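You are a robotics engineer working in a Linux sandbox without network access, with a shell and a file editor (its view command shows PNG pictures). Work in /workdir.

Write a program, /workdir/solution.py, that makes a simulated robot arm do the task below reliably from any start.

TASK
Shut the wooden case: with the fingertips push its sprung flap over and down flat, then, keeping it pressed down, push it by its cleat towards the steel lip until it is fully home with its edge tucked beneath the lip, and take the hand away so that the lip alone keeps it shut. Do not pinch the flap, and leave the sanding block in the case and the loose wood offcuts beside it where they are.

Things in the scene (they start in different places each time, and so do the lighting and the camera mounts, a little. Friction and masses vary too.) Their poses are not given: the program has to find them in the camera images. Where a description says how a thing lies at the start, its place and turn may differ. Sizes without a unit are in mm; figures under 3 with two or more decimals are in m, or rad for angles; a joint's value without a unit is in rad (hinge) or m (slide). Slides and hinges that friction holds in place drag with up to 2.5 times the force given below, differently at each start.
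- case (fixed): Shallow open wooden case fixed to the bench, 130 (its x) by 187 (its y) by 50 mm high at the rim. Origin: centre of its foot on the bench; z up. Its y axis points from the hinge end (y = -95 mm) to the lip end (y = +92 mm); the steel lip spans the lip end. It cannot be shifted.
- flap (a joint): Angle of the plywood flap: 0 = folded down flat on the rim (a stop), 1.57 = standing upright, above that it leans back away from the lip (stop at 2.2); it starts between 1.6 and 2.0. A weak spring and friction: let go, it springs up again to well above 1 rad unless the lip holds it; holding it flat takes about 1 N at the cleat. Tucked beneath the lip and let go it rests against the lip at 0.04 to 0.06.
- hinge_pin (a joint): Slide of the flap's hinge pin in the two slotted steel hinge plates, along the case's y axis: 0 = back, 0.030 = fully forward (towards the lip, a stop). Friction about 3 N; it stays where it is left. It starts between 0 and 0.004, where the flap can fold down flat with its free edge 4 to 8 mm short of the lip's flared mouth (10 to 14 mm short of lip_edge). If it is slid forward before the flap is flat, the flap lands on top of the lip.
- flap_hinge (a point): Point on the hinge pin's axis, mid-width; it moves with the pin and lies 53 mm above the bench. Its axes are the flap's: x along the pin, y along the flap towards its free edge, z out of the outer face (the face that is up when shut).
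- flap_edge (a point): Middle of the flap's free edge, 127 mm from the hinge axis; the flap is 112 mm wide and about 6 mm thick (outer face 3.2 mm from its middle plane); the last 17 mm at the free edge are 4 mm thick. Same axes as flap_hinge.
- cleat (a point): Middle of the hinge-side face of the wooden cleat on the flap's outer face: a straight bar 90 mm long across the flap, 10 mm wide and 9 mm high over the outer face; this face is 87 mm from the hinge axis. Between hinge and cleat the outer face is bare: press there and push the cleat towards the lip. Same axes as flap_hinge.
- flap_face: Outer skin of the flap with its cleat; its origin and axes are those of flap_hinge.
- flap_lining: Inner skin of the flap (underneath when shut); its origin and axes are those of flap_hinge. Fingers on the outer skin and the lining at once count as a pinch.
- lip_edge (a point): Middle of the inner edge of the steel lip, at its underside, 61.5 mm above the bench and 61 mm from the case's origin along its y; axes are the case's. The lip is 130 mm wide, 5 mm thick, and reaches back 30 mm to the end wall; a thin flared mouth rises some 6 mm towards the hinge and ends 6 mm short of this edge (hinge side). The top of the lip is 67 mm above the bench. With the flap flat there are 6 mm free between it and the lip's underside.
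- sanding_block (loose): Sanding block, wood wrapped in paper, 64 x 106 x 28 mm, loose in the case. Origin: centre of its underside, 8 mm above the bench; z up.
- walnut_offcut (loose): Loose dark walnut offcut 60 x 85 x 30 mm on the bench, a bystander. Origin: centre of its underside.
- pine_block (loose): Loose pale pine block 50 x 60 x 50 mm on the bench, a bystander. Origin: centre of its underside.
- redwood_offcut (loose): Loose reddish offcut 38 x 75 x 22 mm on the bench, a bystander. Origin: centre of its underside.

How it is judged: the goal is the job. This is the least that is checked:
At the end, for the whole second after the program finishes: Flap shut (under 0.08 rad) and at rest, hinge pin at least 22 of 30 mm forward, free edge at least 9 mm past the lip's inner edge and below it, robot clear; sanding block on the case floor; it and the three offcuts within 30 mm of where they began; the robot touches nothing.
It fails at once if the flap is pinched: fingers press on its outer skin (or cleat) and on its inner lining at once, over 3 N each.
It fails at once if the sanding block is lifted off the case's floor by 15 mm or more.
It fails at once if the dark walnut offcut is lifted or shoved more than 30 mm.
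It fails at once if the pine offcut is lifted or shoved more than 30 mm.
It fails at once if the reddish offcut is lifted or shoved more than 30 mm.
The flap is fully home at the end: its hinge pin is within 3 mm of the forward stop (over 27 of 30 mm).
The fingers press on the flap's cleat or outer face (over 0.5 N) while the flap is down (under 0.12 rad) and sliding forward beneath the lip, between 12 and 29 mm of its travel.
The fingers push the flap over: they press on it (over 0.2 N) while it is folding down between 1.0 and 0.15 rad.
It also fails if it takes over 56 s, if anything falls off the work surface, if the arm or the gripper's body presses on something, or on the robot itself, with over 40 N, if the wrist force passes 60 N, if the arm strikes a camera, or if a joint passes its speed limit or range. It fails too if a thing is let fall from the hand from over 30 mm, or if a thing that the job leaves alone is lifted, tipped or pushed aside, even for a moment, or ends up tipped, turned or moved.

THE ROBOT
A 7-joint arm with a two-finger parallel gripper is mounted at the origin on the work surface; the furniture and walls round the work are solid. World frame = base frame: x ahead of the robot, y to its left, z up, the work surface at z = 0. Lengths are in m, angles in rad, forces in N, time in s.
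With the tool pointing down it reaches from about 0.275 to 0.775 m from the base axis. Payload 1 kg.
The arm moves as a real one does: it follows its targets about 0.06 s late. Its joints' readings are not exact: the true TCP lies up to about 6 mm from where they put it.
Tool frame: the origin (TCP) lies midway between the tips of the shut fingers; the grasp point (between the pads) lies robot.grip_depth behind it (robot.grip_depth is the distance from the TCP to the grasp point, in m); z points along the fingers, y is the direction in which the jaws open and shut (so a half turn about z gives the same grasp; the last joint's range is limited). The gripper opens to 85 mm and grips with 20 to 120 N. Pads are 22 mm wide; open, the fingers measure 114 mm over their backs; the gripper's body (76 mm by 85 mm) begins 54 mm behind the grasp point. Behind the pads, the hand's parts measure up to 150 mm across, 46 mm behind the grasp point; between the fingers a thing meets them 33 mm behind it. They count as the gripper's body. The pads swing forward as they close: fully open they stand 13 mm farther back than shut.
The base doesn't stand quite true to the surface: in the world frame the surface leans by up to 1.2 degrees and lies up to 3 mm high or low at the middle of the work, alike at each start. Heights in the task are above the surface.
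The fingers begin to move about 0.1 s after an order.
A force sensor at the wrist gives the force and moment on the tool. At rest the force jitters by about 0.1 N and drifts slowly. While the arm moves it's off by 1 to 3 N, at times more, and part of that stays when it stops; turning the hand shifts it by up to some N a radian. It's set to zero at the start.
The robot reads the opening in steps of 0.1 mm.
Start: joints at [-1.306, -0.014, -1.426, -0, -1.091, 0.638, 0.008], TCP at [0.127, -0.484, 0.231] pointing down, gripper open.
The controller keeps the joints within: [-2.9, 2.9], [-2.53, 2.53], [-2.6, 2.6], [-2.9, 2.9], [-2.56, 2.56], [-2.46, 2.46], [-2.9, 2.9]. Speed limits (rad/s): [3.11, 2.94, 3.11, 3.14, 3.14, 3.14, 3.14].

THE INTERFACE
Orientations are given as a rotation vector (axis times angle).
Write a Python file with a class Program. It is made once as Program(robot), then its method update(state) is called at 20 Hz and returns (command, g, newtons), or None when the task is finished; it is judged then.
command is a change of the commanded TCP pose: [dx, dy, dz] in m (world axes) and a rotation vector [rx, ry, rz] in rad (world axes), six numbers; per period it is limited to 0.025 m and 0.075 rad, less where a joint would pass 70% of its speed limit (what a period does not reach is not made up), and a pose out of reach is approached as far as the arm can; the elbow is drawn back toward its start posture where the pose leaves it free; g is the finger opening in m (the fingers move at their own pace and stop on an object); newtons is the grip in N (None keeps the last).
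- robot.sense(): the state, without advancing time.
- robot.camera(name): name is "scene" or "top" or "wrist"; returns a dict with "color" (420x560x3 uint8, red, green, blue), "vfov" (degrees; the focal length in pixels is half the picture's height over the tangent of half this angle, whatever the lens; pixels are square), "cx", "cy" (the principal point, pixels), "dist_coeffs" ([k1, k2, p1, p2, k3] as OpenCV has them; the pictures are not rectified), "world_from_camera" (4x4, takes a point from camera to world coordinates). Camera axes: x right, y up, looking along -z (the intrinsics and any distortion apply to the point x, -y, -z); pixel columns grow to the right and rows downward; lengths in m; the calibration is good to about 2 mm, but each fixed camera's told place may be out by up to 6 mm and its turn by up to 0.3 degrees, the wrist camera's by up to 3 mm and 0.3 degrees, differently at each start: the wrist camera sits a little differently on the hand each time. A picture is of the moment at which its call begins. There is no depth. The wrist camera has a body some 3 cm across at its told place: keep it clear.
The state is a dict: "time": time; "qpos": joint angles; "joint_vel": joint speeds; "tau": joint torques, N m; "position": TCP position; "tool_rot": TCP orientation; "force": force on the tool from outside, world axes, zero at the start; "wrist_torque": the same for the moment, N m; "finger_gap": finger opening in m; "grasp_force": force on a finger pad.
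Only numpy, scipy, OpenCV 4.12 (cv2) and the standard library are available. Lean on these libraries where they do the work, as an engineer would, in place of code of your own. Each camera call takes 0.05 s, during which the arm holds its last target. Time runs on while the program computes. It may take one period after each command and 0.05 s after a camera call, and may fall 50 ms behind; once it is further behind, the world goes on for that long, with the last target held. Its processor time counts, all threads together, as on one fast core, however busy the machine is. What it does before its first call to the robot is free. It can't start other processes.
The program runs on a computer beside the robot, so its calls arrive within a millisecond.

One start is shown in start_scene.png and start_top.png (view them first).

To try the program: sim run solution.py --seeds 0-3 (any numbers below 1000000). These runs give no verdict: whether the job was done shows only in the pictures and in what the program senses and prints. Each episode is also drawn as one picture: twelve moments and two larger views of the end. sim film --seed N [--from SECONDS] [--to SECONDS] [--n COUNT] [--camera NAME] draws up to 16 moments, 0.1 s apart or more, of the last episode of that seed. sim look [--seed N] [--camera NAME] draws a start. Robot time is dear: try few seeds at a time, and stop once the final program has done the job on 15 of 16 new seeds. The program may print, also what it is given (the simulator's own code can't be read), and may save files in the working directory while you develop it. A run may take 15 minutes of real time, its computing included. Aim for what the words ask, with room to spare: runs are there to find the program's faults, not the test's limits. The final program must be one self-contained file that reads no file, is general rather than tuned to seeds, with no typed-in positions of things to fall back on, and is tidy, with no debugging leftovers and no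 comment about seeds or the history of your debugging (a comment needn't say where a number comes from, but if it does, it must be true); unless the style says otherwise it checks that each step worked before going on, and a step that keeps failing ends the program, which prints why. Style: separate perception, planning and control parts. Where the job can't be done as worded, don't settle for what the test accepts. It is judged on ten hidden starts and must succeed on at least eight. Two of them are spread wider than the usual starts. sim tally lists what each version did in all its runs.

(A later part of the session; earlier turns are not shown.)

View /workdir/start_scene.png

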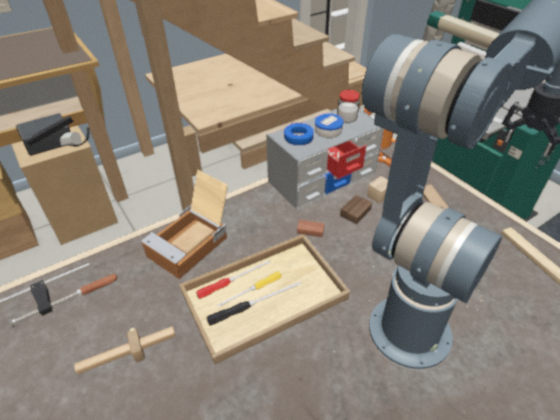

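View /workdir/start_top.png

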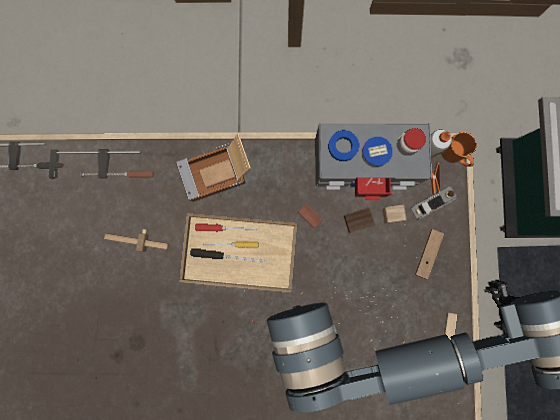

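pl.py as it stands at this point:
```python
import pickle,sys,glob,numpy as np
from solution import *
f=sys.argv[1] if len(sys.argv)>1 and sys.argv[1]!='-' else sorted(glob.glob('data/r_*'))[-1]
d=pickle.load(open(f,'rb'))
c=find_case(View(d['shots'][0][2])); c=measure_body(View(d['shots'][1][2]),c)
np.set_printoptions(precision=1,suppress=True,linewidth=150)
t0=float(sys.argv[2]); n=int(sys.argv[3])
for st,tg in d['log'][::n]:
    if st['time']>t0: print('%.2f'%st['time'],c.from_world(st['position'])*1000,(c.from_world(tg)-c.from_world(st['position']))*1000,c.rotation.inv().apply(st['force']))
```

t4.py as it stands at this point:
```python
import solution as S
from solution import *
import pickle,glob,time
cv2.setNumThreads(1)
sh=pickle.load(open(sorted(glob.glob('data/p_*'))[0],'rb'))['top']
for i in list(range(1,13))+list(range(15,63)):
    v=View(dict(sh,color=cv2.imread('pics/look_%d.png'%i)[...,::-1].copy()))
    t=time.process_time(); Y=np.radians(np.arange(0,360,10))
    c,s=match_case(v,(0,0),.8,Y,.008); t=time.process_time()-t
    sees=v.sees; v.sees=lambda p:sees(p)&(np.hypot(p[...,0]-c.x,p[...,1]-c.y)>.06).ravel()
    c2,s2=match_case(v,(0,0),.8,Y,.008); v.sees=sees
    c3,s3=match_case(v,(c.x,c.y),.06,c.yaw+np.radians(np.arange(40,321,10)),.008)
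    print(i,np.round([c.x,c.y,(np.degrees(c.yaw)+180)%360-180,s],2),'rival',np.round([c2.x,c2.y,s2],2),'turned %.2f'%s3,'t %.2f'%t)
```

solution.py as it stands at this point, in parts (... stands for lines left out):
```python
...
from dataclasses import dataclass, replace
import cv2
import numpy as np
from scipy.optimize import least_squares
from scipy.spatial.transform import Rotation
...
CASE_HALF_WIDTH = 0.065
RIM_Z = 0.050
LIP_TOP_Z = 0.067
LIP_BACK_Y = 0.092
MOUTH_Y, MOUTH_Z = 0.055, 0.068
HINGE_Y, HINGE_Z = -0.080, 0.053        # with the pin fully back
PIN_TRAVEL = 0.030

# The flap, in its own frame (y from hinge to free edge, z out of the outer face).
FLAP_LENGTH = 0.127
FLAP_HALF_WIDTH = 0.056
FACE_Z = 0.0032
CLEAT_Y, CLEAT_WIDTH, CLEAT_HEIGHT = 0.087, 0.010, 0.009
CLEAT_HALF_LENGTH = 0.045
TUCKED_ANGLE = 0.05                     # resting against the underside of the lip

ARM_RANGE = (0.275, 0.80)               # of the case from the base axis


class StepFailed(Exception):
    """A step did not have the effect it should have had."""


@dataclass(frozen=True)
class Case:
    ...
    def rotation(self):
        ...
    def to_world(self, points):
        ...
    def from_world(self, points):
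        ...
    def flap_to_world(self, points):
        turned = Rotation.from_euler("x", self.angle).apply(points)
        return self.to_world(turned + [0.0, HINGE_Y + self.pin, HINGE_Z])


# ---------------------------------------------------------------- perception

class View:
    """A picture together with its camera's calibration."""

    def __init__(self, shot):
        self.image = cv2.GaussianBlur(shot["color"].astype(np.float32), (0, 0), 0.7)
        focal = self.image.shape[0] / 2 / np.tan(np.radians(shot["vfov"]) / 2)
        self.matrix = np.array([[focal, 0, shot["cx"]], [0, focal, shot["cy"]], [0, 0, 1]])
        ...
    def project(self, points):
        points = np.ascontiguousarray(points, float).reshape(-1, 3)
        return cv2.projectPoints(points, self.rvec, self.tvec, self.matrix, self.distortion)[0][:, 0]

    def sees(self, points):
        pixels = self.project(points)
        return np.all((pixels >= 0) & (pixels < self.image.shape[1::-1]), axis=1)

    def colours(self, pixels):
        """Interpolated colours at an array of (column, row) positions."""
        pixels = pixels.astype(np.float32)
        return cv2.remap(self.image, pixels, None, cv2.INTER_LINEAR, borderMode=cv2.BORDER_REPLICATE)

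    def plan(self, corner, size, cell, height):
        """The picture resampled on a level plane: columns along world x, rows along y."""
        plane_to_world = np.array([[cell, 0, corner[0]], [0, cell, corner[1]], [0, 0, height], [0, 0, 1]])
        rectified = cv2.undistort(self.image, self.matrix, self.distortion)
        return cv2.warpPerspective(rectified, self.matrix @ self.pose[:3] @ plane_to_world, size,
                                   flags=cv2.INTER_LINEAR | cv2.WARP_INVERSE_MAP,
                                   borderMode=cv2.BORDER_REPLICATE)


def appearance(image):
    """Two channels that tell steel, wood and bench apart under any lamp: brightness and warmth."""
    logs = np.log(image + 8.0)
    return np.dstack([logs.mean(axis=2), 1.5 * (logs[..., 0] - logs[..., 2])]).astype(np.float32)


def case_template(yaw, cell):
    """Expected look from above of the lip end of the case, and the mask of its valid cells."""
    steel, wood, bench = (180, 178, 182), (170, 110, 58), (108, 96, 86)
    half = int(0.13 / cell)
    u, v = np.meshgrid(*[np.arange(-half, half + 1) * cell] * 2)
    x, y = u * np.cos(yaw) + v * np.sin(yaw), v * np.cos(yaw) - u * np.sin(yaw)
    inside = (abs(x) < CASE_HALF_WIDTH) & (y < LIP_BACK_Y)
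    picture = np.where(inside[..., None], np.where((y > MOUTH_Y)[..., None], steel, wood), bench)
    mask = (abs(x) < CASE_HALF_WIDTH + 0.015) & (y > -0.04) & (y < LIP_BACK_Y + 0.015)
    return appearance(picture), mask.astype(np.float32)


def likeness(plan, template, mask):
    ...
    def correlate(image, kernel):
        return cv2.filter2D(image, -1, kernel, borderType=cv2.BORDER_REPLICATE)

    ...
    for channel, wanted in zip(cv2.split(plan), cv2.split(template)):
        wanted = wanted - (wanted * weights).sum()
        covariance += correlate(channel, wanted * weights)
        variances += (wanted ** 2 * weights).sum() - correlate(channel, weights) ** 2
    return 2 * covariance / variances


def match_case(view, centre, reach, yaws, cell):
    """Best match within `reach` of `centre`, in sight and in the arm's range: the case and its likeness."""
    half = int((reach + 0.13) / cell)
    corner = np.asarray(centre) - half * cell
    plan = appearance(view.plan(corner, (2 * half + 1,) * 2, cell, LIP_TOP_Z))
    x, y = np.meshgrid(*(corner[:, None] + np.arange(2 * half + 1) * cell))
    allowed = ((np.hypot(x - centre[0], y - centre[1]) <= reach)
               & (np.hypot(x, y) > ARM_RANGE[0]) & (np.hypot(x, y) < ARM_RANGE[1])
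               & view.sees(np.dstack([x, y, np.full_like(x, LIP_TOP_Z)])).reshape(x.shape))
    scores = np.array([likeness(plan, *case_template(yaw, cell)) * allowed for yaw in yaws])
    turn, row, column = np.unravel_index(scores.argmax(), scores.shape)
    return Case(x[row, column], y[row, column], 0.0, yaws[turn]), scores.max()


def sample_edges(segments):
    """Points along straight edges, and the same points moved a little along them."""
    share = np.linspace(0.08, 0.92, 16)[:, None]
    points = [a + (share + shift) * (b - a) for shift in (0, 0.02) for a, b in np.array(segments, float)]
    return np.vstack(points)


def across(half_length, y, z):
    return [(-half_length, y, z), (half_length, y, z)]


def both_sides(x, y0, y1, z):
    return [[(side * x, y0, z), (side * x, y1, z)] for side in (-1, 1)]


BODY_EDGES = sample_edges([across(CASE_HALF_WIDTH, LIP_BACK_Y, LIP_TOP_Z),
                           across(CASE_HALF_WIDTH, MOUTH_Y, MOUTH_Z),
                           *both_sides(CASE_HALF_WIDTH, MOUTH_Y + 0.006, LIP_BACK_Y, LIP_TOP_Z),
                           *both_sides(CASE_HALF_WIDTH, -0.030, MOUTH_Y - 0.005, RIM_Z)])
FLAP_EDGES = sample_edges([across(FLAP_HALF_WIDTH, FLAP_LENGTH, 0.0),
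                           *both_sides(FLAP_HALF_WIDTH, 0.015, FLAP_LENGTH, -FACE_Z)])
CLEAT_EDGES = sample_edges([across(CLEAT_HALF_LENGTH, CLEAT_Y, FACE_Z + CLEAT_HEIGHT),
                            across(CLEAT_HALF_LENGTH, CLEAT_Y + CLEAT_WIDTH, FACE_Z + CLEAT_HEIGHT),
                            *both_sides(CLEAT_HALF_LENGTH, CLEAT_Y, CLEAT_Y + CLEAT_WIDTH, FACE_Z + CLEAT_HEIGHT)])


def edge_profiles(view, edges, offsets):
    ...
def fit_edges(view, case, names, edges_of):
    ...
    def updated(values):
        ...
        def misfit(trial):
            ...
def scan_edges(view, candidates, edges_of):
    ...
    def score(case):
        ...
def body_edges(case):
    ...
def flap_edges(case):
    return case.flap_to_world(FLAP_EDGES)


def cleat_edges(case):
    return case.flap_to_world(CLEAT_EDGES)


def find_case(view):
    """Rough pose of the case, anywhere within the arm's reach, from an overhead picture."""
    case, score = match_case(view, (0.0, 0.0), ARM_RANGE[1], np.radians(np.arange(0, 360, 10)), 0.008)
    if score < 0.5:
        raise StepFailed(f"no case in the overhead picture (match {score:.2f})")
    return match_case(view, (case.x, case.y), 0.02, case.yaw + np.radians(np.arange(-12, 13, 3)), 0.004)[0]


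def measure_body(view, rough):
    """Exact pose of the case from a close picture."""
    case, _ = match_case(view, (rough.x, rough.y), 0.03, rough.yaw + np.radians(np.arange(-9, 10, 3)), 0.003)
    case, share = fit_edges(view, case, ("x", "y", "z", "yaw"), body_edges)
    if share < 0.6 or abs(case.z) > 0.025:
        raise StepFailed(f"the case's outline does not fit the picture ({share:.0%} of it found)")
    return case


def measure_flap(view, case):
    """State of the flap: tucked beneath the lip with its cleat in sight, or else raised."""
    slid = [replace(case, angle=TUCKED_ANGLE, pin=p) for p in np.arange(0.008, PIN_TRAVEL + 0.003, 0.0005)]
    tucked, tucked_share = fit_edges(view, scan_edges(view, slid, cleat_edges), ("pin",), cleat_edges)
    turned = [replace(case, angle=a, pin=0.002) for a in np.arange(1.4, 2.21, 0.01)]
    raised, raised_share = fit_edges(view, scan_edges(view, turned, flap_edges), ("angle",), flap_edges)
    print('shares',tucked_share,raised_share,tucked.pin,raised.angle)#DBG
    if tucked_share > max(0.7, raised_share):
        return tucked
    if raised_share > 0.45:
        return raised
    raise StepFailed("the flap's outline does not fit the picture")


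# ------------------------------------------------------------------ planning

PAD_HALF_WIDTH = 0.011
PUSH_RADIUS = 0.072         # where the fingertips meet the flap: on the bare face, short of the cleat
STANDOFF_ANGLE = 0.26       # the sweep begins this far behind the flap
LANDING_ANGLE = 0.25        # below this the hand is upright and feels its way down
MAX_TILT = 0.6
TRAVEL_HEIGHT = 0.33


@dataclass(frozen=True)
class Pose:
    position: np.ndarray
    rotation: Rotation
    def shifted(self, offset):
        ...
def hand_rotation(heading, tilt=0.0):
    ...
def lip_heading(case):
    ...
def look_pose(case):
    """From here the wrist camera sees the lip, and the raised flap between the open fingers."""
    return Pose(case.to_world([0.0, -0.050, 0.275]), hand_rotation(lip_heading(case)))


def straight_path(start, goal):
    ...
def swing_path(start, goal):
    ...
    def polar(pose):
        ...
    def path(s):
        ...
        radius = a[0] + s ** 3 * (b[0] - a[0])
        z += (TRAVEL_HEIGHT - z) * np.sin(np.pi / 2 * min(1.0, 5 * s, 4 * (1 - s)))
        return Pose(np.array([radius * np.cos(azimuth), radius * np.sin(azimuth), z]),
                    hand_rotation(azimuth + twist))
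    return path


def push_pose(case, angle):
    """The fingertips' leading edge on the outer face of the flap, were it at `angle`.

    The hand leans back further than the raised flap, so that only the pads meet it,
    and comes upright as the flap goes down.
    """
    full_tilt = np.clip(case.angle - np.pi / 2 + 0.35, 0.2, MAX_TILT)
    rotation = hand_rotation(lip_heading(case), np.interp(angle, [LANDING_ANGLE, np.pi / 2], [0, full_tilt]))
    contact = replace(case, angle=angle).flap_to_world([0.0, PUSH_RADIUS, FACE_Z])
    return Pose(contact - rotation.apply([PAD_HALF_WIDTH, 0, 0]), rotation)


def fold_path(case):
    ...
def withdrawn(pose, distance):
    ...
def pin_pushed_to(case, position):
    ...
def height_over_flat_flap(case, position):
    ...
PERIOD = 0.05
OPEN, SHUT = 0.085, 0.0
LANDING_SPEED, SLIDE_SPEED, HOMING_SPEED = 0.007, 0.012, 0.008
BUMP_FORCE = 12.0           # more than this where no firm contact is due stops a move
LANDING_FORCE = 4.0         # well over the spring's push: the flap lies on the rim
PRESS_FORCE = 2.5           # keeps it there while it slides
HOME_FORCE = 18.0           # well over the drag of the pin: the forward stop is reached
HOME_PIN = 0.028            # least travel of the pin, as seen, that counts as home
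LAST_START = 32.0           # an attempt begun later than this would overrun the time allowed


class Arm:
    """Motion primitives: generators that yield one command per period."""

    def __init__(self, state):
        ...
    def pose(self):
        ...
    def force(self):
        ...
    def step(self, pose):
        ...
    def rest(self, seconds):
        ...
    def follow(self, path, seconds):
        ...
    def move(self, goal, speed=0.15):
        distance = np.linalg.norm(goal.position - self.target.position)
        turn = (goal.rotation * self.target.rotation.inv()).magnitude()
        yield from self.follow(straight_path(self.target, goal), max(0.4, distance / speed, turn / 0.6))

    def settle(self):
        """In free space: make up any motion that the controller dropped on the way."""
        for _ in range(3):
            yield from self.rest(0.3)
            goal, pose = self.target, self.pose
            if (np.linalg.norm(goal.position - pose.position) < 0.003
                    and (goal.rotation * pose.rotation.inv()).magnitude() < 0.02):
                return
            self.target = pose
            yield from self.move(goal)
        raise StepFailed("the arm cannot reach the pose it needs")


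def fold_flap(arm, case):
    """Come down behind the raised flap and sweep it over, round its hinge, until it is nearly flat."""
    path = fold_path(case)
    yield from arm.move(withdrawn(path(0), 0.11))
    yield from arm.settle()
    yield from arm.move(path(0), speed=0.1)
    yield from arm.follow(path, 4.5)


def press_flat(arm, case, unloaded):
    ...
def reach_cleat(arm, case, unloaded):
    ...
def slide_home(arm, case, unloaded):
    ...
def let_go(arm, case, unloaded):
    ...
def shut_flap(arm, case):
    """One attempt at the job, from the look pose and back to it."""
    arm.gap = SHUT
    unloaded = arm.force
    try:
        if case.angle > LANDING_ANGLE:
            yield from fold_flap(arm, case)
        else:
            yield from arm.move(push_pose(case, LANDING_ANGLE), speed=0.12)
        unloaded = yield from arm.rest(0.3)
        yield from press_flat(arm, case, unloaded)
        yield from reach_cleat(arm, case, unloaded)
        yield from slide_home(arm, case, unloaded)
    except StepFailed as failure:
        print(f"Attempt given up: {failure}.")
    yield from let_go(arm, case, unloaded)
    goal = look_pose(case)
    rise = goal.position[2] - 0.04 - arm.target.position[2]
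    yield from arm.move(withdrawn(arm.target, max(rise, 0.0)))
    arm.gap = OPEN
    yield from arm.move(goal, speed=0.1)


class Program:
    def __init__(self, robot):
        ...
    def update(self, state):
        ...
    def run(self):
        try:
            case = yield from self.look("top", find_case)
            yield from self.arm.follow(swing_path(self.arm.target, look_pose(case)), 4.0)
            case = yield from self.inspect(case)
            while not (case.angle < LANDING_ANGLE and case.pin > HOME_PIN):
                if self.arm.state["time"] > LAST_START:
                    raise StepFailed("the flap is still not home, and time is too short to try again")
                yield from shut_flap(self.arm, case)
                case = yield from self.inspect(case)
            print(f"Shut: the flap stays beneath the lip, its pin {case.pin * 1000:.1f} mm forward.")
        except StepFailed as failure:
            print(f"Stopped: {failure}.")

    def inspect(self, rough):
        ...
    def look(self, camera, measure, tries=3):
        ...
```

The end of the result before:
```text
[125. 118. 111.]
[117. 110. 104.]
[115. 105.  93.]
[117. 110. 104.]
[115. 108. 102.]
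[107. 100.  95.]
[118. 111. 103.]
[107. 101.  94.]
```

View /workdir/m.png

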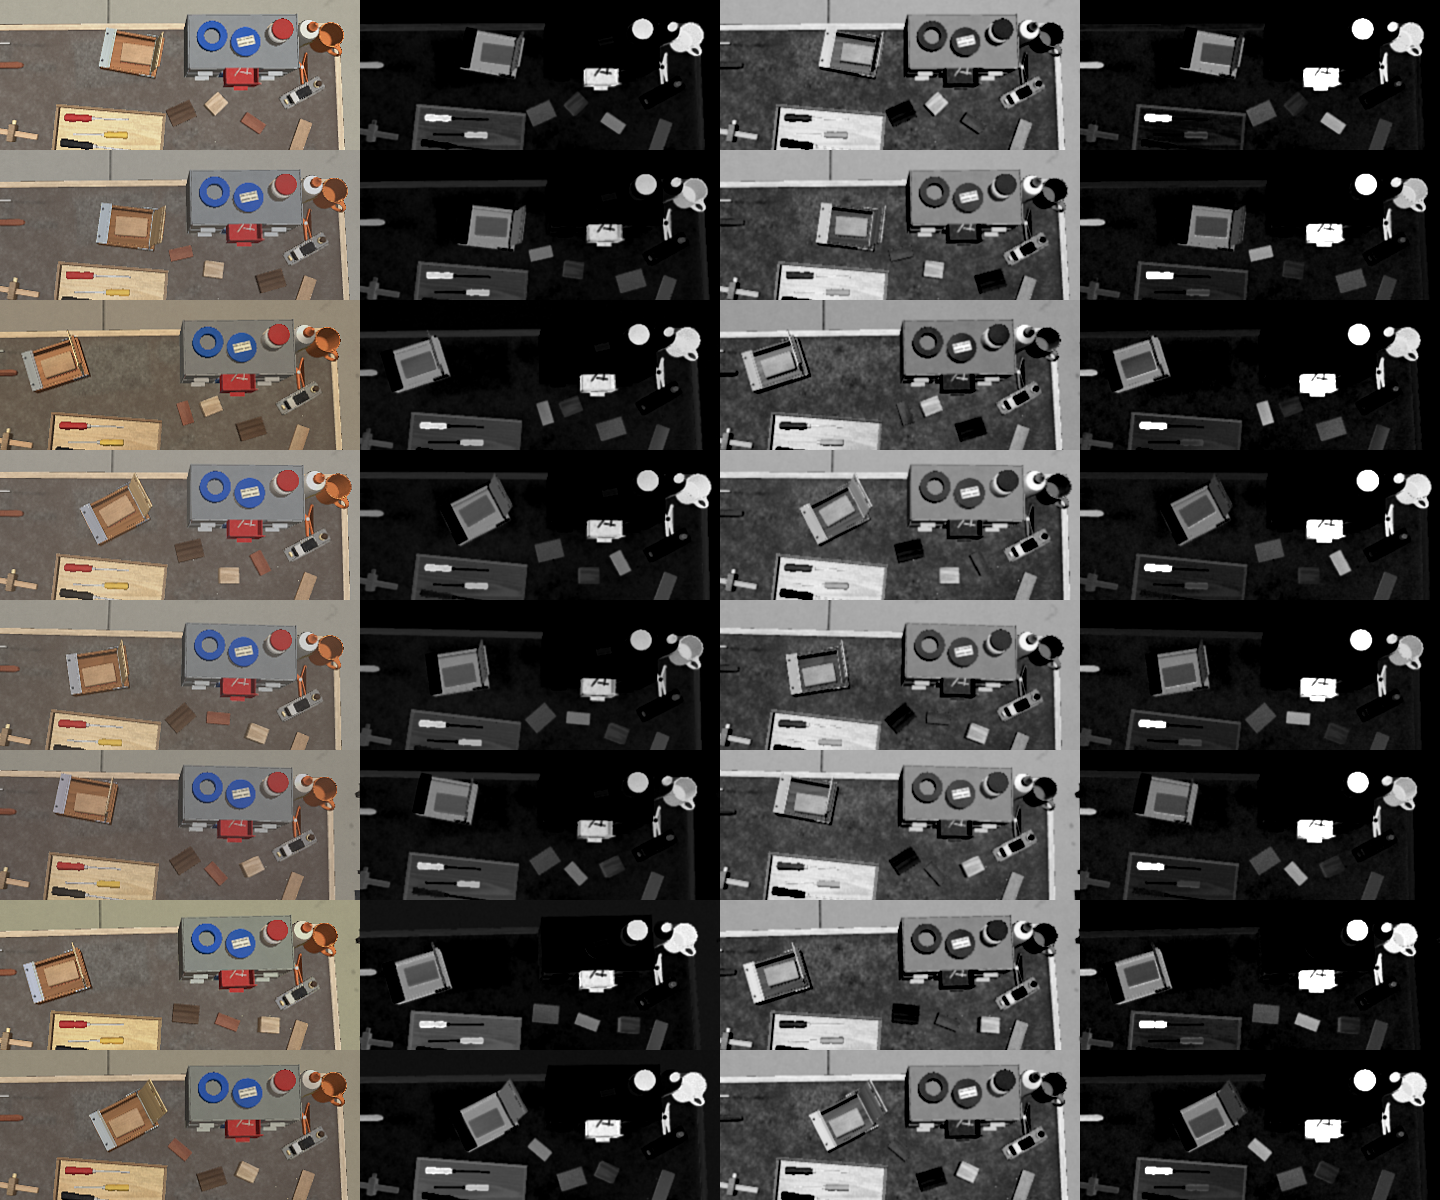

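```bash
cd /workdir; python3 - <<'E'
s=open('solution.py').read()
a=s.index('def match_case'); b=s.index('def sample_edges')
s=s[:a]+'''def match_case(view, centre, reach, yaws, cell):
    """Best template match within `reach` of `centre`: the case and its likeness."""
    margin = int(TEMPLATE_RADIUS / cell)
    half = margin + int(reach / cell)
    corner = np.asarray(centre) - half * cell
    plan = appearance(view.plan(corner, 2 * half + 1, cell, LIP_TOP_Z))
    scores = np.array([likeness(plan, *case_template(yaw, cell))[margin:-margin, margin:-margin] for yaw in yaws])
    turn, row, column = np.unravel_index(scores.argmax(), scores.shape)
    x, y = corner + (np.array([column, row]) + margin) * cell
    return Case(x, y, 0.0, yaws[turn]), scores.max()


def wood_patches(view, count=3, cell=0.005):
    """Centres of the case-sized squares within reach that hold most reddish-brown wood, and how much."""
    corner = np.full(2, -ARM_REACH)
    plan = view.plan(corner, int(2 * ARM_REACH / cell), cell, RIM_Z)
    redness = appearance_ratio(plan) - np.median(appearance_ratio(view.image))
    wood = ((redness > 0.11) & (redness < 0.40)).astype(np.float32)
    cover = cv2.blur(wood, (int(2 * CASE_HALF_WIDTH / cell),) * 2)
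    for _ in range(count):
        _, share, _, where = cv2.minMaxLoc(cover)
        yield corner + np.array(where) * cell, share
        cv2.circle(cover, where, int(TEMPLATE_RADIUS / cell), 0, -1)


'''.replace('appearance_ratio','redness').replace('redness = redness','tint = redness').replace('(redness > 0.11) & (redness <','(tint > 0.11) & (tint <')+s[b:]
a=s.index('    def sees'); b=s.index('    def colours'); s=s[:a]+s[b:]
s=s.replace('''ARM_RANGE = (0.275, 0.80)               # of the case from the base axis
''','''ARM_REACH = 0.80
''')
s=s.replace('''plane_to_world, size,
                                   flags=cv2.INTER_LINEAR | cv2.WARP_INVERSE_MAP,
                                   borderMode=cv2.BORDER_REPLICATE)''','''plane_to_world, (size, size),
                                   flags=cv2.INTER_LINEAR | cv2.WARP_INVERSE_MAP)''')
s=s.replace('"""The picture resampled on a level plane:','"""The picture resampled on a level square:')
s=s.replace('''def appearance(''','''def redness(image):
    return np.log((image[..., 0] + 8.0) / (image[..., 1] + 8.0))


def appearance(''')
s=s.replace('''class View:''','''TEMPLATE_RADIUS = 0.13


class View:''').replace("half = int(0.13 / cell)","half = int(TEMPLATE_RADIUS / cell)")
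s=s.replace("(170, 110, 58)","(182, 126, 76)")
a=s.index('def find_case'); b=s.index('def measure_body')
s=s[:a]+'''def find_case(view):
    """Rough pose of the case, anywhere within the arm's reach, from an overhead picture."""
    matches = []
    for centre, cover in wood_patches(view):
        case, score = match_case(view, centre, 0.05, np.radians(np.arange(0, 360, 10)), 0.008)
        matches.append((score * cover, case))
    print('cands',[round(float(m[0]),2) for m in matches])#DBG
    score, case = max(matches, key=lambda match: match[0])
    if score < 0.35:
        raise StepFailed(f"no case in the overhead picture (best score {score:.2f})")
    return match_case(view, (case.x, case.y), 0.02, case.yaw + np.radians(np.arange(-9, 10, 3)), 0.004)[0]


'''+s[b:]
# planning
s=s.replace('''STANDOFF_ANGLE = 0.26       # the sweep begins this far behind the flap
''','''STANDOFF_ANGLE = 0.24       # the fold begins this far behind the flap
UPRIGHT_ANGLE = 1.50        # a flap that leans back is first brought to this
LEANING_ANGLE = 1.62        # above this it leans back
NUDGE_DEPTH = 0.015         # how far below the free edge the fingertips reach for that
NUDGE_STANDOFF = 0.10
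''').replace("MAX_TILT = 0.6\n","")
s=s.replace("np.clip(case.angle - np.pi / 2 + 0.35, 0.2, MAX_TILT)","np.clip(case.angle - np.pi / 2 + 0.15, 0.1, 0.5)")
s=s.replace('''def push_pose(''','''def nudge_path(case):
    """An upright hand brings a leaning flap forward by its free edge, which takes little room behind it."""
    rotation = hand_rotation(lip_heading(case))
    first = case.angle + NUDGE_STANDOFF

    def path(s):
        edge = replace(case, angle=first + s * (UPRIGHT_ANGLE - first)).flap_to_world([0.0, FLAP_LENGTH, FACE_Z])
        return Pose(edge + rotation.apply([-PAD_HALF_WIDTH, 0, NUDGE_DEPTH]), rotation)
    return path


def push_pose(''')
s=s.replace("The hand leans back further than","The hand leans back a little further than")
s=s.replace("[0.0, -0.050, 0.275]","[0.0, -0.035, 0.275]")
s=s.replace('''def fold_flap(''','''def stand_flap_up(arm, case):
    """Nudge the flap upright, from the look pose and back to it."""
    path = nudge_path(case)
    arm.gap = SHUT
    try:
        yield from arm.move(withdrawn(path(0), 0.04))
        yield from arm.settle()
        yield from arm.move(path(0), speed=0.05)
        yield from arm.follow(path, 1.5)
    except StepFailed as failure:
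        print(f"Nudge given up: {failure}.")
    yield from return_to_look(arm, case)


def return_to_look(arm, case):
    """Draw the hand straight back until it is above the flap's sweep, then open it and go to the look pose."""
    rise = case.z + HINGE_Z + FLAP_LENGTH + 0.04 - arm.target.position[2]
    yield from arm.move(withdrawn(arm.target, max(rise, 0.0)), speed=0.12)
    arm.gap = OPEN
    yield from arm.move(look_pose(case), speed=0.12)


def fold_flap(''')
a=s.index("    goal = look_pose(case)\n"); b=s.index("\n\nclass Program")
s=s[:a]+"    yield from return_to_look(arm, case)\n"+s[b:]
s=s.replace('''            while not (case''','''            if case.angle > LEANING_ANGLE:
                yield from stand_flap_up(self.arm, case)
                case = yield from self.inspect(case)
            while not (case''')
s=s.replace("withdrawn(path(0), 0.11)","withdrawn(path(0), 0.09)").replace("arm.follow(path, 4.5)","arm.follow(path, 3.5)").replace("np.arange(1.4, 2.21","np.arange(1.35, 2.21").replace("LAST_START = 32.0","LAST_START = 35.0")
open('solution.py','w').write(s)
E
cat > t4.py <<'E'
from solution import *
import pickle,glob,time
cv2.setNumThreads(1)
sh=pickle.load(open(sorted(glob.glob('data/p_*'))[0],'rb'))['top']
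for i in list(range(1,13))+list(range(15,63)):
    v=View(dict(sh,color=cv2.imread('pics/look_%d.png'%i)[...,::-1].copy()))
    t=time.process_time(); c=find_case(v); t=time.process_time()-t
    _,s=match_case(v,(c.x,c.y),.05,c.yaw+np.radians([-5,0,5]),.008)
    c3,s3=match_case(v,(c.x,c.y),.05,c.yaw+np.radians(np.arange(40,321,10)),.008)
    print(i,np.round([c.x,c.y,(np.degrees(c.yaw)+180)%360-180,s],2),'turned %.2f'%s3,'t %.2f'%t)
E
OPENBLAS_NUM_THREADS=1 python3 t4.py | paste - -
```

```text
cands [0.73, 0.13, 0.12]	1 [  0.53   0.26 -27.     0.87] turned 0.61 t 2.96
cands [0.81, 0.15, 0.08]	2 [0.56 0.3  0.   0.83] turned 0.59 t 3.27
cands [0.74, 0.12, 0.08]	3 [  0.53   0.33 -27.     0.84] turned 0.64 t 3.07
cands [0.76, 0.07, 0.09]	4 [  0.53   0.25 -14.     0.83] turned 0.64 t 3.41
cands [0.75, 0.28, 0.11]	5 [  0.57   0.2  -10.     0.78] turned 0.62 t 3.51
cands [0.77, 0.07, 0.11]	6 [  0.55   0.3  -17.     0.81] turned 0.68 t 3.10
cands [0.72, 0.07, 0.09]	7 [ 0.49  0.38 16.    0.81] turned 0.67 t 3.01
cands [0.68, 0.07, 0.18]	8 [ 0.57  0.31 10.    0.75] turned 0.61 t 2.99
cands [0.72, 0.07, 0.09]	9 [  0.5    0.23 -23.     0.88] turned 0.61 t 2.86
cands [0.71, 0.07, 0.2]	10 [  0.49   0.21 -33.     0.86] turned 0.58 t 3.17
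cands [0.69, 0.07, 0.09]	11 [  0.55   0.32 -23.     0.83] turned 0.59 t 3.38
cands [0.69, 0.28, 0.07]	12 [  0.58   0.33 -17.     0.78] turned 0.56 t 3.04
cands [0.68, 0.11, 0.06]	15 [ 0.52  0.26 20.    0.79] turned 0.57 t 3.48
cands [0.75, 0.27, 0.07]	16 [  0.51   0.2  -30.     0.84] turned 0.56 t 2.95
cands [0.7, 0.07, 0.07]	17 [  0.56   0.14 -13.     0.79] turned 0.59 t 2.99
cands [0.8, 0.26, 0.07]	18 [  0.49   0.18 -10.     0.83] turned 0.58 t 3.23
cands [0.72, 0.07, 0.1]	19 [  0.54   0.31 -27.     0.84] turned 0.61 t 3.32
cands [0.69, 0.07, 0.14]	20 [  0.53   0.25 -30.     0.82] turned 0.63 t 3.43
cands [0.84, 0.28, 0.06]	21 [0.55 0.33 0.   0.86] turned 0.60 t 3.07
cands [0.67, 0.1, 0.06]	22 [  0.53   0.3  -30.     0.8 ] turned 0.61 t 3.09
cands [0.77, 0.19, 0.07]	23 [0.52 0.28 6.   0.82] turned 0.69 t 3.25
cands [0.65, 0.14, 0.15]	24 [  0.55   0.35 -27.     0.85] turned 0.58 t 3.24
cands [0.82, 0.07, 0.11]	25 [ 0.5   0.2  -3.    0.84] turned 0.59 t 3.07
cands [0.69, 0.27, 0.1]	26 [  0.58   0.29 -13.     0.75] turned 0.62 t 3.26
cands [0.75, 0.27, 0.14]	27 [ 0.52  0.2  10.    0.82] turned 0.53 t 3.12
cands [0.75, 0.07, 0.06]	28 [  0.54   0.21 -16.     0.84] turned 0.60 t 2.98
cands [0.75, 0.08, 0.19]	29 [  0.51   0.27 -30.     0.87] turned 0.59 t 3.23
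cands [0.8, 0.09, 0.06]	30 [  0.52   0.2  -17.     0.86] turned 0.62 t 2.76
cands [0.83, 0.07, 0.08]	31 [0.57 0.29 0.   0.83] turned 0.61 t 3.33
cands [0.73, 0.07, 0.1]	32 [ 0.49  0.17 -4.    0.78] turned 0.57 t 3.13
cands [0.78, 0.07, 0.12]	33 [  0.52   0.4  -13.     0.84] turned 0.56 t 3.24
cands [0.75, 0.08, 0.1]	34 [  0.51   0.31 -17.     0.84] turned 0.66 t 3.02
cands [0.78, 0.27, 0.06]	35 [0.56 0.31 7.   0.79] turned 0.63 t 3.29
cands [0.71, 0.25, 0.09]	36 [ 0.52  0.35 23.    0.81] turned 0.56 t 3.02
cands [0.79, 0.29, 0.1]	37 [  0.48   0.15 -10.     0.82] turned 0.58 t 3.43
cands [0.76, 0.09, 0.07]	38 [0.51 0.35 7.   0.82] turned 0.60 t 3.24
cands [0.73, 0.29, 0.07]	39 [0.56 0.18 6.   0.74] turned 0.63 t 3.31
cands [0.78, 0.07, 0.08]	40 [  0.55   0.18 -13.     0.86] turned 0.64 t 3.38
cands [0.77, 0.29, 0.07]	41 [  0.53   0.28 -30.     0.84] turned 0.65 t 3.27
cands [0.72, 0.27, 0.07]	42 [ 0.5   0.36 14.    0.8 ] turned 0.54 t 3.03
cands [0.73, 0.29, 0.06]	43 [0.5  0.25 7.   0.78] turned 0.60 t 2.94
cands [0.76, 0.18, 0.07]	44 [ 0.53  0.21 17.    0.82] turned 0.56 t 3.52
cands [0.7, 0.18, 0.07]	45 [ 0.5   0.17 26.    0.83] turned 0.62 t 3.52
cands [0.67, 0.07, 0.05]	46 [ 0.53  0.39 17.    0.75] turned 0.57 t 3.25
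cands [0.74, 0.25, 0.06]	47 [0.57 0.18 0.   0.79] turned 0.60 t 3.31
cands [0.71, 0.08, 0.1]	48 [  0.56   0.25 -23.     0.83] turned 0.66 t 3.52
cands [0.76, 0.07, 0.07]	49 [ 0.53  0.3  10.    0.81] turned 0.59 t 3.24
cands [0.79, 0.26, 0.07]	50 [0.57 0.35 0.   0.78] turned 0.62 t 3.44
cands [0.67, 0.08, 0.09]	51 [ 0.54  0.34 23.    0.77] turned 0.51 t 3.33
cands [0.76, 0.07, 0.08]	52 [  0.58   0.35 -20.     0.81] turned 0.60 t 2.99
cands [0.72, 0.08, 0.15]	53 [  0.53   0.27 -30.     0.84] turned 0.56 t 2.73
cands [0.7, 0.07, 0.12]	54 [ 0.56  0.3  20.    0.78] turned 0.59 t 3.06
cands [0.78, 0.27, 0.09]	55 [0.56 0.23 0.   0.79] turned 0.58 t 3.38
cands [0.76, 0.07, 0.08]	56 [  0.51   0.34 -17.     0.82] turned 0.65 t 3.48
cands [0.76, 0.07, 0.12]	57 [ 0.52  0.24 10.    0.82] turned 0.55 t 3.07
cands [0.74, 0.07, 0.1]	58 [  0.52   0.17 -13.     0.82] turned 0.54 t 2.97
cands [0.76, 0.26, 0.18]	59 [  0.51   0.32 -20.     0.88] turned 0.62 t 2.94
cands [0.8, 0.07, 0.14]	60 [  0.5    0.26 -10.     0.84] turned 0.61 t 3.29
cands [0.69, 0.08, 0.1]	61 [ 0.52  0.19 24.    0.8 ] turned 0.54 t 2.89
cands [0.71, 0.07, 0.08]	62 [ 0.58  0.18 10.    0.76] turned 0.63 t 3.44
```

```bash
cd /workdir; python3 - <<'E'
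s=open('solution.py').read()
s=s.replace("cv2.filter2D(image, -1, kernel, borderType=cv2.BORDER_REPLICATE)","cv2.matchTemplate(image, kernel, cv2.TM_CCORR)")
s=s.replace("[margin:-margin, margin:-margin]","")
open('solution.py','w').write(s)
E
OPENBLAS_NUM_THREADS=1 python3 t4.py | paste - - | head -4;  cat solution.py devtail.py > dev.py; for s in 9 16 44; do sim run dev.py --seeds $s; done
```

```text
cands [0.73, 0.13, 0.12]	1 [  0.53   0.26 -27.     0.87] turned 0.61 t 2.24
cands [0.81, 0.15, 0.08]	2 [0.56 0.3  0.   0.83] turned 0.59 t 2.16
cands [0.74, 0.12, 0.08]	3 [  0.53   0.33 -27.     0.84] turned 0.64 t 1.84
cands [0.76, 0.07, 0.09]	4 [  0.53   0.25 -14.     0.83] turned 0.64 t 1.99
seed 9: ran (29.79 s, 0.99 s of it while the program computed)
  peaks (forces smoothed over 0.04 s; joint_speed as a share of its limit): {'wrist_N': 18.9, 'joint_speed': 0.22}
  printed:
    cands [0.66, 0.07, 0.16]
    shares 0.265625 0.9166666666666666 0.0272959436767169 1.912064928123823
    shares 0.140625 0.5625 0.02682925009041472 1.4986631804410127
    h 0.001285293735744522
    pin 0.030519672331557515
    shares 1.0 0.4166666666666667 0.03067753956643352 1.3372194401161377
    Shut: the flap stays beneath the lip, its pin 30.7 mm forward.
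    data/r_1799222176991068736.pkl
seed 9 drawn, picture: /workdir/pics/film_10_9.png
1 run
seed 16: ran (30.48 s, 0.88 s of it while the program computed)
  peaks (forces smoothed over 0.04 s; joint_speed as a share of its limit): {'wrist_N': 20.34, 'joint_speed': 0.18}
  printed:
    cands [0.74, 0.07, 0.07]
    shares 0.140625 0.9375 0.01495724216794122 1.7370851821528124
    shares 0.15625 0.4583333333333333 0.0146221519101071 1.516301709355763
    h 0.0008036987566489308
    pin 0.03356965642298561
    shares 1.0 0.4375 0.03092888388312486 1.3371401685048638
    Shut: the flap stays beneath the lip, its pin 30.9 mm forward.
    data/r_1799222254146952544.pkl
seed 16 drawn, picture: /workdir/pics/film_11_16.png
1 run
seed 44: ran (30.65 s, 0.95 s of it while the program computed)
  peaks (forces smoothed over 0.04 s; joint_speed as a share of its limit): {'wrist_N': 18.07, 'joint_speed': 0.2}
  printed:
    cands [0.71, 0.18, 0.07]
    shares 0.3125 0.7916666666666666 0.030233524284562042 1.9823848501287311
    shares 0.171875 0.7708333333333334 0.029701016752594185 1.5347953074778278
    h 0.000457323526668199
    pin 0.032032410625579044
    shares 1.0 0.4791666666666667 0.030864653067052907 1.3411320037735457
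    Shut: the flap stays beneath the lip, its pin 30.9 mm forward.
    data/r_1799222328142451846.pkl
seed 44 drawn, picture: /workdir/pics/film_12_44.png
1 run
```

```bash
cd /workdir; cat > ov.py <<'E'
from solution import *
import pickle,sys
rows=[]
for f in sys.argv[1:]:
    d=pickle.load(open(f,'rb')); c=find_case(View(d['shots'][0][2])); row=[]
    for n,t,sh in d['shots'][1:4]:
        v=View(sh); c=measure_body(v,c)
        try: c=measure_flap(v,c)
        except StepFailed as e: print(e)
        im=cv2.resize(sh['color'],None,fx=2.5,fy=2.5,interpolation=cv2.INTER_CUBIC)
        e=cleat_edges(c) if c.angle<.3 else flap_edges(c)
        for p in v.project(e[:len(e)//2]): cv2.circle(im,(round(p[0]*2.5+.75),round(p[1]*2.5+.75)),1,(0,0,255),-1)
        row.append(im[(150 if c.angle<.3 else 380):,430:980][:560 if c.angle<.3 else 560])
    rows.append(np.hstack(row))
cv2.imwrite('m.png',np.vstack(rows)[...,::-1])
E
python3 ov.py $(ls data/r_* | tail -3) >/dev/null; sim film --seed 16 --from 5 --to 18 --n 16 --camera scene; python3 pl.py data/r_1799222254146952544.pkl 5 5 | head -80
```

View /workdir/m.png

```text
picture: /workdir/pics/part_2_16.png
cands [0.74, 0.07, 0.07]
5.18 [ -5.2 -40.7 270.2] [ -0.  -15.7 -10.2] [0.2 4.5 0.4]
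5.43 [ -2.6 -78.9 236.6] [  0.5 -18.2 -12. ] [-0.7  4.   0.1]
5.68 [  -1.9 -117.3  203.3] [ 1.8 -7.2 -2.7] [-0.8  3.4 -0.7]
5.93 [  -1.2 -126.6  197.8] [1.2 1.1 1.9] [-0.   3.9 -0.3]
6.18 [  -0.7 -126.5  198.5] [ 0.7  1.  -2.5] [-0.6  3.8 -0.4]
6.43 [   2.7 -125.6  192.7] [ -2.7   0.1 -13. ] [0.6 3.2 0.4]
6.68 [   0.3 -125.6  171.4] [-0.3  0.1 -8. ] [ 0.3  3.7 -0.5]
6.93 [  -0.3 -125.7  159.9] [ 0.3  0.7 -0.1] [-0.3  3.6  0.2]
7.18 [  -1.  -123.   159.4] [1.  3.2 1.8] [ 0.1  3.6 -0.2]
7.43 [  -0.  -114.9  162.1] [0.  4.  1.1] [0.2 3.7 0.1]
7.68 [   0.1 -104.7  164.5] [-0.1  4.3 -0. ] [0.  3.3 0.2]
7.93 [  0.1 -94.4 165.5] [-0.1  3.7 -0.5] [ 0.1  3.4 -0.1]
8.18 [  0.1 -86.4 165.6] [-0.1  2.  -0.6] [0.  3.1 0.6]
8.43 [  0.  -83.3 165.6] [-0.   0.1  6.3] [-0.4  3.6 -0.8]
8.68 [ -0.3 -83.4 192.7] [ 0.3  0.1 20.4] [ 0.4  3.9 -0.7]
8.93 [  2.1 -82.1 224.6] [-2.1  6.4  4. ] [ 0.6  3.3 -0.6]
9.18 [ -0.7 -60.3 250.1] [ 0.7 12.8 10.6] [-0.8  4.1 -0.3]
9.43 [ -0.5 -35.6 278.3] [ 0.5  0.6 -3.3] [-0.6  4.8  0.8]
9.68 [  0.4 -34.  278.4] [-0.4 -1.  -3.4] [-0.5  3.6  0.1]
9.93 [ -0.3 -34.7 275.4] [ 0.4 -0.   0.5] [0.1 3.7 0.5]
10.18 [ -0.6 -36.3 272.4] [0.6 1.3 2.6] [-0.1  3.8 -0.4]
10.43 [ -0.4 -36.3 272.4] [0.4 0.2 1.6] [ 0.   4.1 -0.3]
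10.85 [  2.4 -51.5 257.6] [ -2.4 -14.7  -7.7] [0.1 5.  1.2]
11.10 [  0.7 -94.3 223.9] [ -0.7 -10.6  -5.3] [ 0.   2.7 -0.6]
11.35 [  -0.8 -119.1  204.2] [0.8 4.9 6.9] [-0.4  3.5 -0.8]
11.60 [  -1.1 -116.8  206. ] [0.  0.1 0.2] [-0.2  4.  -0.3]
11.85 [   0.2 -114.4  210.5] [-0.4 -0.1 -0.2] [0.1 3.7 0.1]
12.10 [   1.2 -112.7  214.1] [-1.2 -1.5 -3. ] [-0.6  3.9  0.6]
12.35 [   1.1 -112.7  214. ] [-0.2 -0.2 -0.5] [-0.8  3.9  0.5]
12.60 [   0.9 -112.7  214. ] [-0.9 -1.4 -2.8] [-0.6  3.9  0.4]
12.85 [   1.  -112.7  214. ] [-1.  -1.5 -2.9] [-0.4  3.9  0.2]
13.10 [   0.4 -113.1  212.1] [-0.4 -0.4 -7.6] [-0.1  3.5  0.4]
13.35 [  -0.5 -113.2  188.1] [  0.5   2.8 -14.4] [-1.   3.6  0.4]
13.60 [  -1.  -108.7  150.5] [  1.    1.8 -12.2] [0.5 4.  0.2]
13.85 [  -1.1 -105.4  123.1] [ 1.1  0.2 -1.6] [ 0.3  4.1 -0.1]
14.10 [  -1.  -104.9  119.9] [1.  1.2 2. ] [0.2 3.6 0.6]
14.35 [  -1.4 -101.7  120.1] [1.4 2.4 2.5] [-0.5  4.   0.1]
14.60 [  0.5 -95.5 122.9] [-0.5  3.   0.4] [-0.3  3.5  0.1]
14.85 [  0.1 -87.9 123. ] [-0.1  4.   0.3] [0.1 3.  1.3]
15.10 [ -0.1 -78.  122.4] [ 0.1  4.2 -0.4] [-0.3  3.2  0.6]
15.35 [ -0.2 -67.5 120.1] [ 0.1  4.3 -1.1] [-0.6  3.4  0.7]
15.60 [ -0.2 -57.  116. ] [ 0.2  4.2 -1.8] [-0.2  3.5  0.7]
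15.85 [ -0.1 -46.9 110.3] [ 0.1  3.6 -2.5] [-0.4  3.7  0.9]
16.10 [ -0.5 -38.5 103.1] [ 0.4  3.2 -2.8] [0.9 3.6 1.9]
16.35 [ -0.9 -31.6  95.2] [ 0.8  2.6 -2.8] [0.3 3.7 1.7]
16.60 [ -0.7 -26.3  87.5] [ 0.6  1.7 -2.4] [-0.8  4.   2. ]
16.85 [ -0.5 -22.9  80.7] [ 0.4  1.1 -1.8] [-0.5  3.7  2.3]
17.10 [ -0.3 -20.9  75.8] [ 0.3  0.6 -0.9] [-0.5  4.6  1.5]
17.35 [ -0.3 -20.   73.2] [0.2 0.2 0.2] [-1.4  4.6  1.9]
17.60 [ -0.2 -20.   72.9] [0.2 0.1 0.4] [-1.2  4.7  1.9]
17.85 [ -0.1 -19.9  72.9] [ 0.1  0.4 -0.6] [-1.4  4.1  1.8]
18.10 [  0.1 -19.4  71.4] [-0.1  0.3 -0.7] [-1.2  3.1  1.4]
18.35 [  0.7 -18.6  70.2] [-0.8 -0.1 -1.3] [-0.9  2.7  1. ]
18.60 [  1.2 -17.9  69.1] [-1.3 -0.4 -1.8] [-1.1  2.7  1.7]
18.85 [  1.  -17.5  66.6] [-1.  -0.4 -1.1] [0.2 4.4 1.5]
19.10 [  0.3 -17.7  64.4] [-0.4  0.  -0.6] [0.6 4.3 1.5]
19.35 [  0.  -17.5  62.5] [-0.1  0.1 -0.4] [1.2 4.5 1.9]
19.60 [ -0.1 -17.4  60.7] [ 0.   0.2 -0.3] [1.5 4.1 1.7]
19.85 [ -0.2 -17.2  58.9] [ 0.1  0.2 -0.3] [1.7 4.3 1.8]
20.10 [ -0.2 -17.1  57.2] [ 0.1  0.2 -0.3] [1.6 4.1 2. ]
20.35 [ -0.1 -17.   56.3] [0.1 0.1 0.1] [0.2 3.  7.9]
20.60 [ -0.1 -17.   56.3] [0.1 0.1 1.6] [0.3 3.  8. ]
20.85 [ -0.1 -17.   56.3] [0.1 0.1 3.1] [0.4 3.1 7.9]
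21.10 [ -0.1 -17.   56.3] [0.1 1.3 4.3] [0.5 2.9 7.8]
21.35 [ -0.6 -15.9  56.6] [0.5 3.2 4.5] [2.  0.3 4.3]
21.60 [ -0.5 -12.1  59.1] [0.4 2.4 1.4] [-0.5  3.5  0.4]
21.85 [-0.4 -9.2 58.7] [0.3 2.5 0.2] [-0.1  2.9  1.4]
22.10 [-0.9 -5.5 57.8] [0.9 1.9 0.4] [-0.2  2.6  1.4]
22.35 [-0.4 -2.1 57.6] [0.3 1.5 0.3] [-0.4  2.5  1.1]
22.60 [-0.2  1.  57.3] [0.2 1.3 0.3] [-0.5  2.6  0.8]
22.85 [-0.4  3.6 56.9] [0.3 1.8 0.3] [ 0.8 -0.8  1.5]
23.10 [-0.3  6.9 56.8] [0.2 1.5 0.2] [ 0.1 -0.9  3.1]
23.35 [-0.2 10.  56.7] [0.1 1.3 0.2] [ 0.1 -1.   3.8]
23.60 [-0.2 13.  56.6] [0.1 1.3 0.3] [-0.  -1.   4.8]
23.85 [-0.2 16.  56.6] [0.1 1.3 0.3] [ 0.1 -0.5  4.7]
24.10 [-0.2 19.  56.6] [0.1 1.3 0.4] [-0.5 -0.8  4.4]
24.35 [-0.2 22.  56.7] [0.1 1.  0.4] [ 0.1 -0.8  4.9]
24.60 [-0.2 24.  56.7] [0.1 1.  0.4] [-0.2 -0.9  4.3]
24.85 [-0.2 26.  56.7] [0.1 0.9 0.4] [ 0.2 -0.5  4.5]
```

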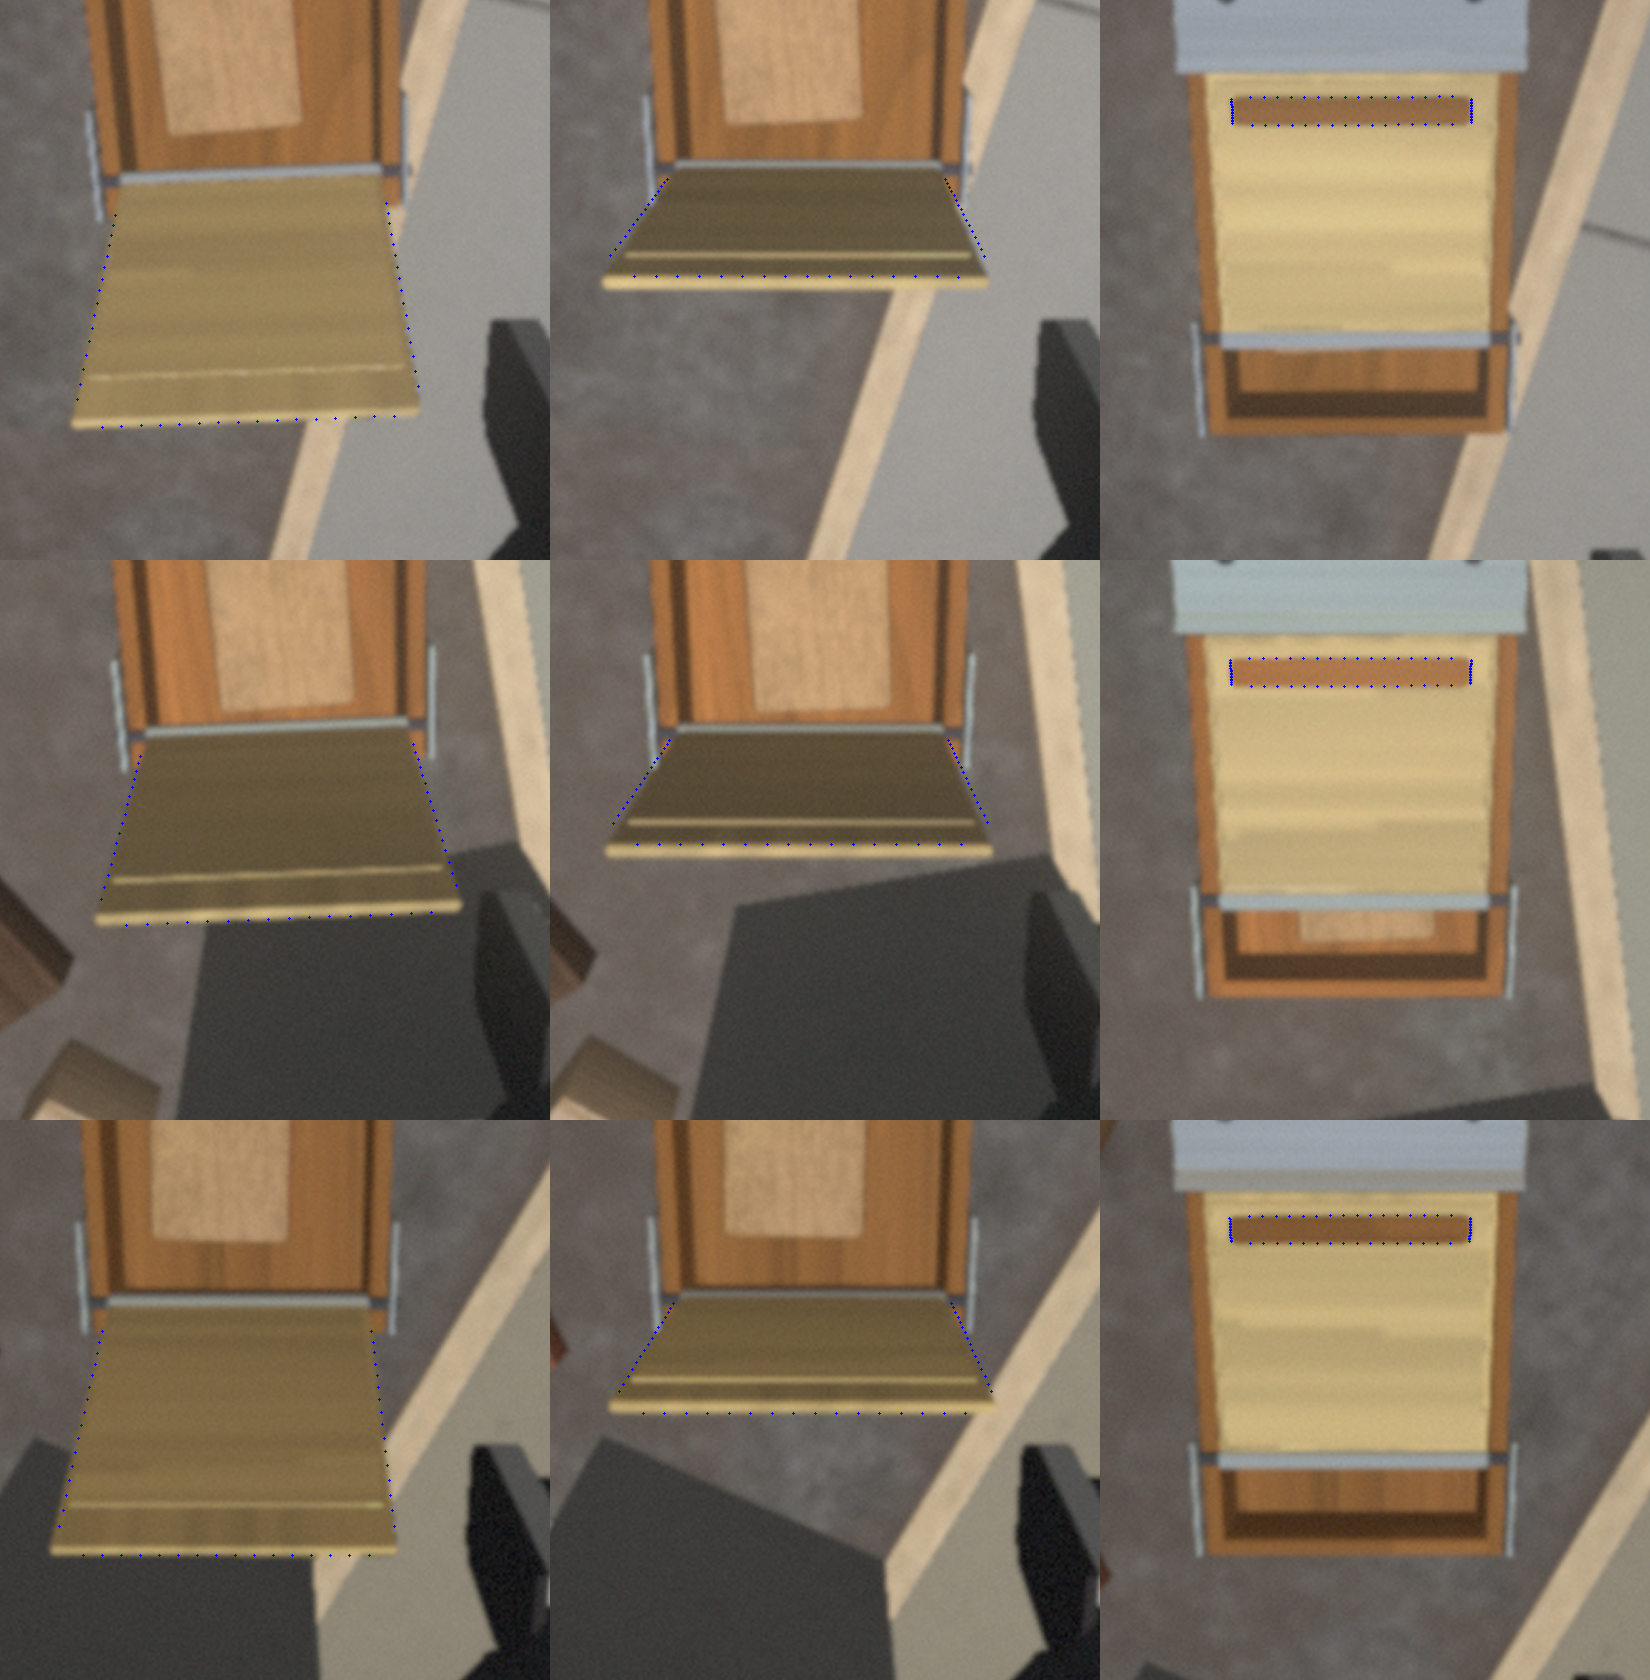

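```bash
cd /workdir; python3 - <<'E'
s=open('solution.py').read()
s=s.replace('''[across(FLAP_HALF_WIDTH, FLAP_LENGTH, 0.0),
                           *both_sides(FLAP_HALF_WIDTH, 0.015, FLAP_LENGTH, -FACE_Z)])''','''[across(FLAP_HALF_WIDTH, FLAP_LENGTH, EDGE_HALF_THICKNESS),
                           across(FLAP_HALF_WIDTH, FLAP_LENGTH, -EDGE_HALF_THICKNESS),
                           *both_sides(FLAP_HALF_WIDTH, 0.015, FLAP_LENGTH, -EDGE_HALF_THICKNESS)])''')
s=s.replace("FACE_Z = 0.0032\n","FACE_Z = 0.0032\nEDGE_HALF_THICKNESS = 0.002\n")
s=s.replace("pose.position) < 0.003\n","pose.position) < 0.007\n").replace("magnitude() < 0.02)","magnitude() < 0.03)")
s=s.replace("yield from self.rest(0.3)\n            goal","yield from self.rest(0.4)\n            goal")
s=s.replace("max(0.4, distance / speed, turn / 0.6)","0.25 + max(distance / speed, turn / 0.6)")
open('solution.py','w').write(s)
E
cat > t6.py <<'E'
import solution as S
from solution import *
import pickle,glob
for f in sorted(glob.glob('data/r_*')):
    d=pickle.load(open(f,'rb')); c=find_case(View(d['shots'][0][2]))
    for n,t,sh in d['shots'][1:4]:
        v=View(sh)
        try: c=measure_body(v,c); measure_flap(v,c)
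        except StepFailed as e: print(e)
E
OPENBLAS_NUM_THREADS=1 python3 t6.py
```

```text
cands [0.81, 0.15, 0.08]
shares 0.171875 0.6875 0.020432679415433808 2.0255095574687805
the case's outline does not fit the picture (50% of it found)
cands [0.76, 0.07, 0.09]
shares 0.125 0.9375 0.020305483146831105 1.6987602919440525
shares 1.0 0.515625 0.03015871386134688 1.3610538102759497
cands [0.71, 0.12, 0.08]
shares 0.171875 0.8125 0.02022204687281013 1.8910174204610397
shares 1.0 0.515625 0.030589424823147547 1.3620959730167954
cands [0.73, 0.07, 0.09]
shares 0.171875 0.953125 0.020010771495458473 1.6691862012143253
shares 1.0 0.484375 0.01957768188050062 1.3696512348761294
shares 1.0 0.546875 0.029770078582367233 1.3676122027918183
cands [0.66, 0.07, 0.16]
the case's outline does not fit the picture (0% of it found)
the case's outline does not fit the picture (0% of it found)
the case's outline does not fit the picture (0% of it found)
cands [0.66, 0.07, 0.16]
shares 0.265625 0.921875 0.0272959436767169 1.8954019155186423
shares 0.140625 0.9375 0.02682925009041472 1.5132278671811774
shares 1.0 0.5 0.03067753956643352 1.3194706939303518
cands [0.74, 0.07, 0.07]
shares 0.140625 0.984375 0.01495724216794122 1.718963971611969
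shares 0.15625 0.9375 0.0146221519101071 1.5314220426223757
shares 1.0 0.5 0.03092888388312486 1.3192710950477406
cands [0.71, 0.18, 0.07]
shares 0.3125 0.65625 0.030233524284562042 1.9678712108588894
shares 0.171875 0.8125 0.029701016752594185 1.520097619176276
shares 1.0 0.296875 0.030864653067052907 1.3575796023590028
```

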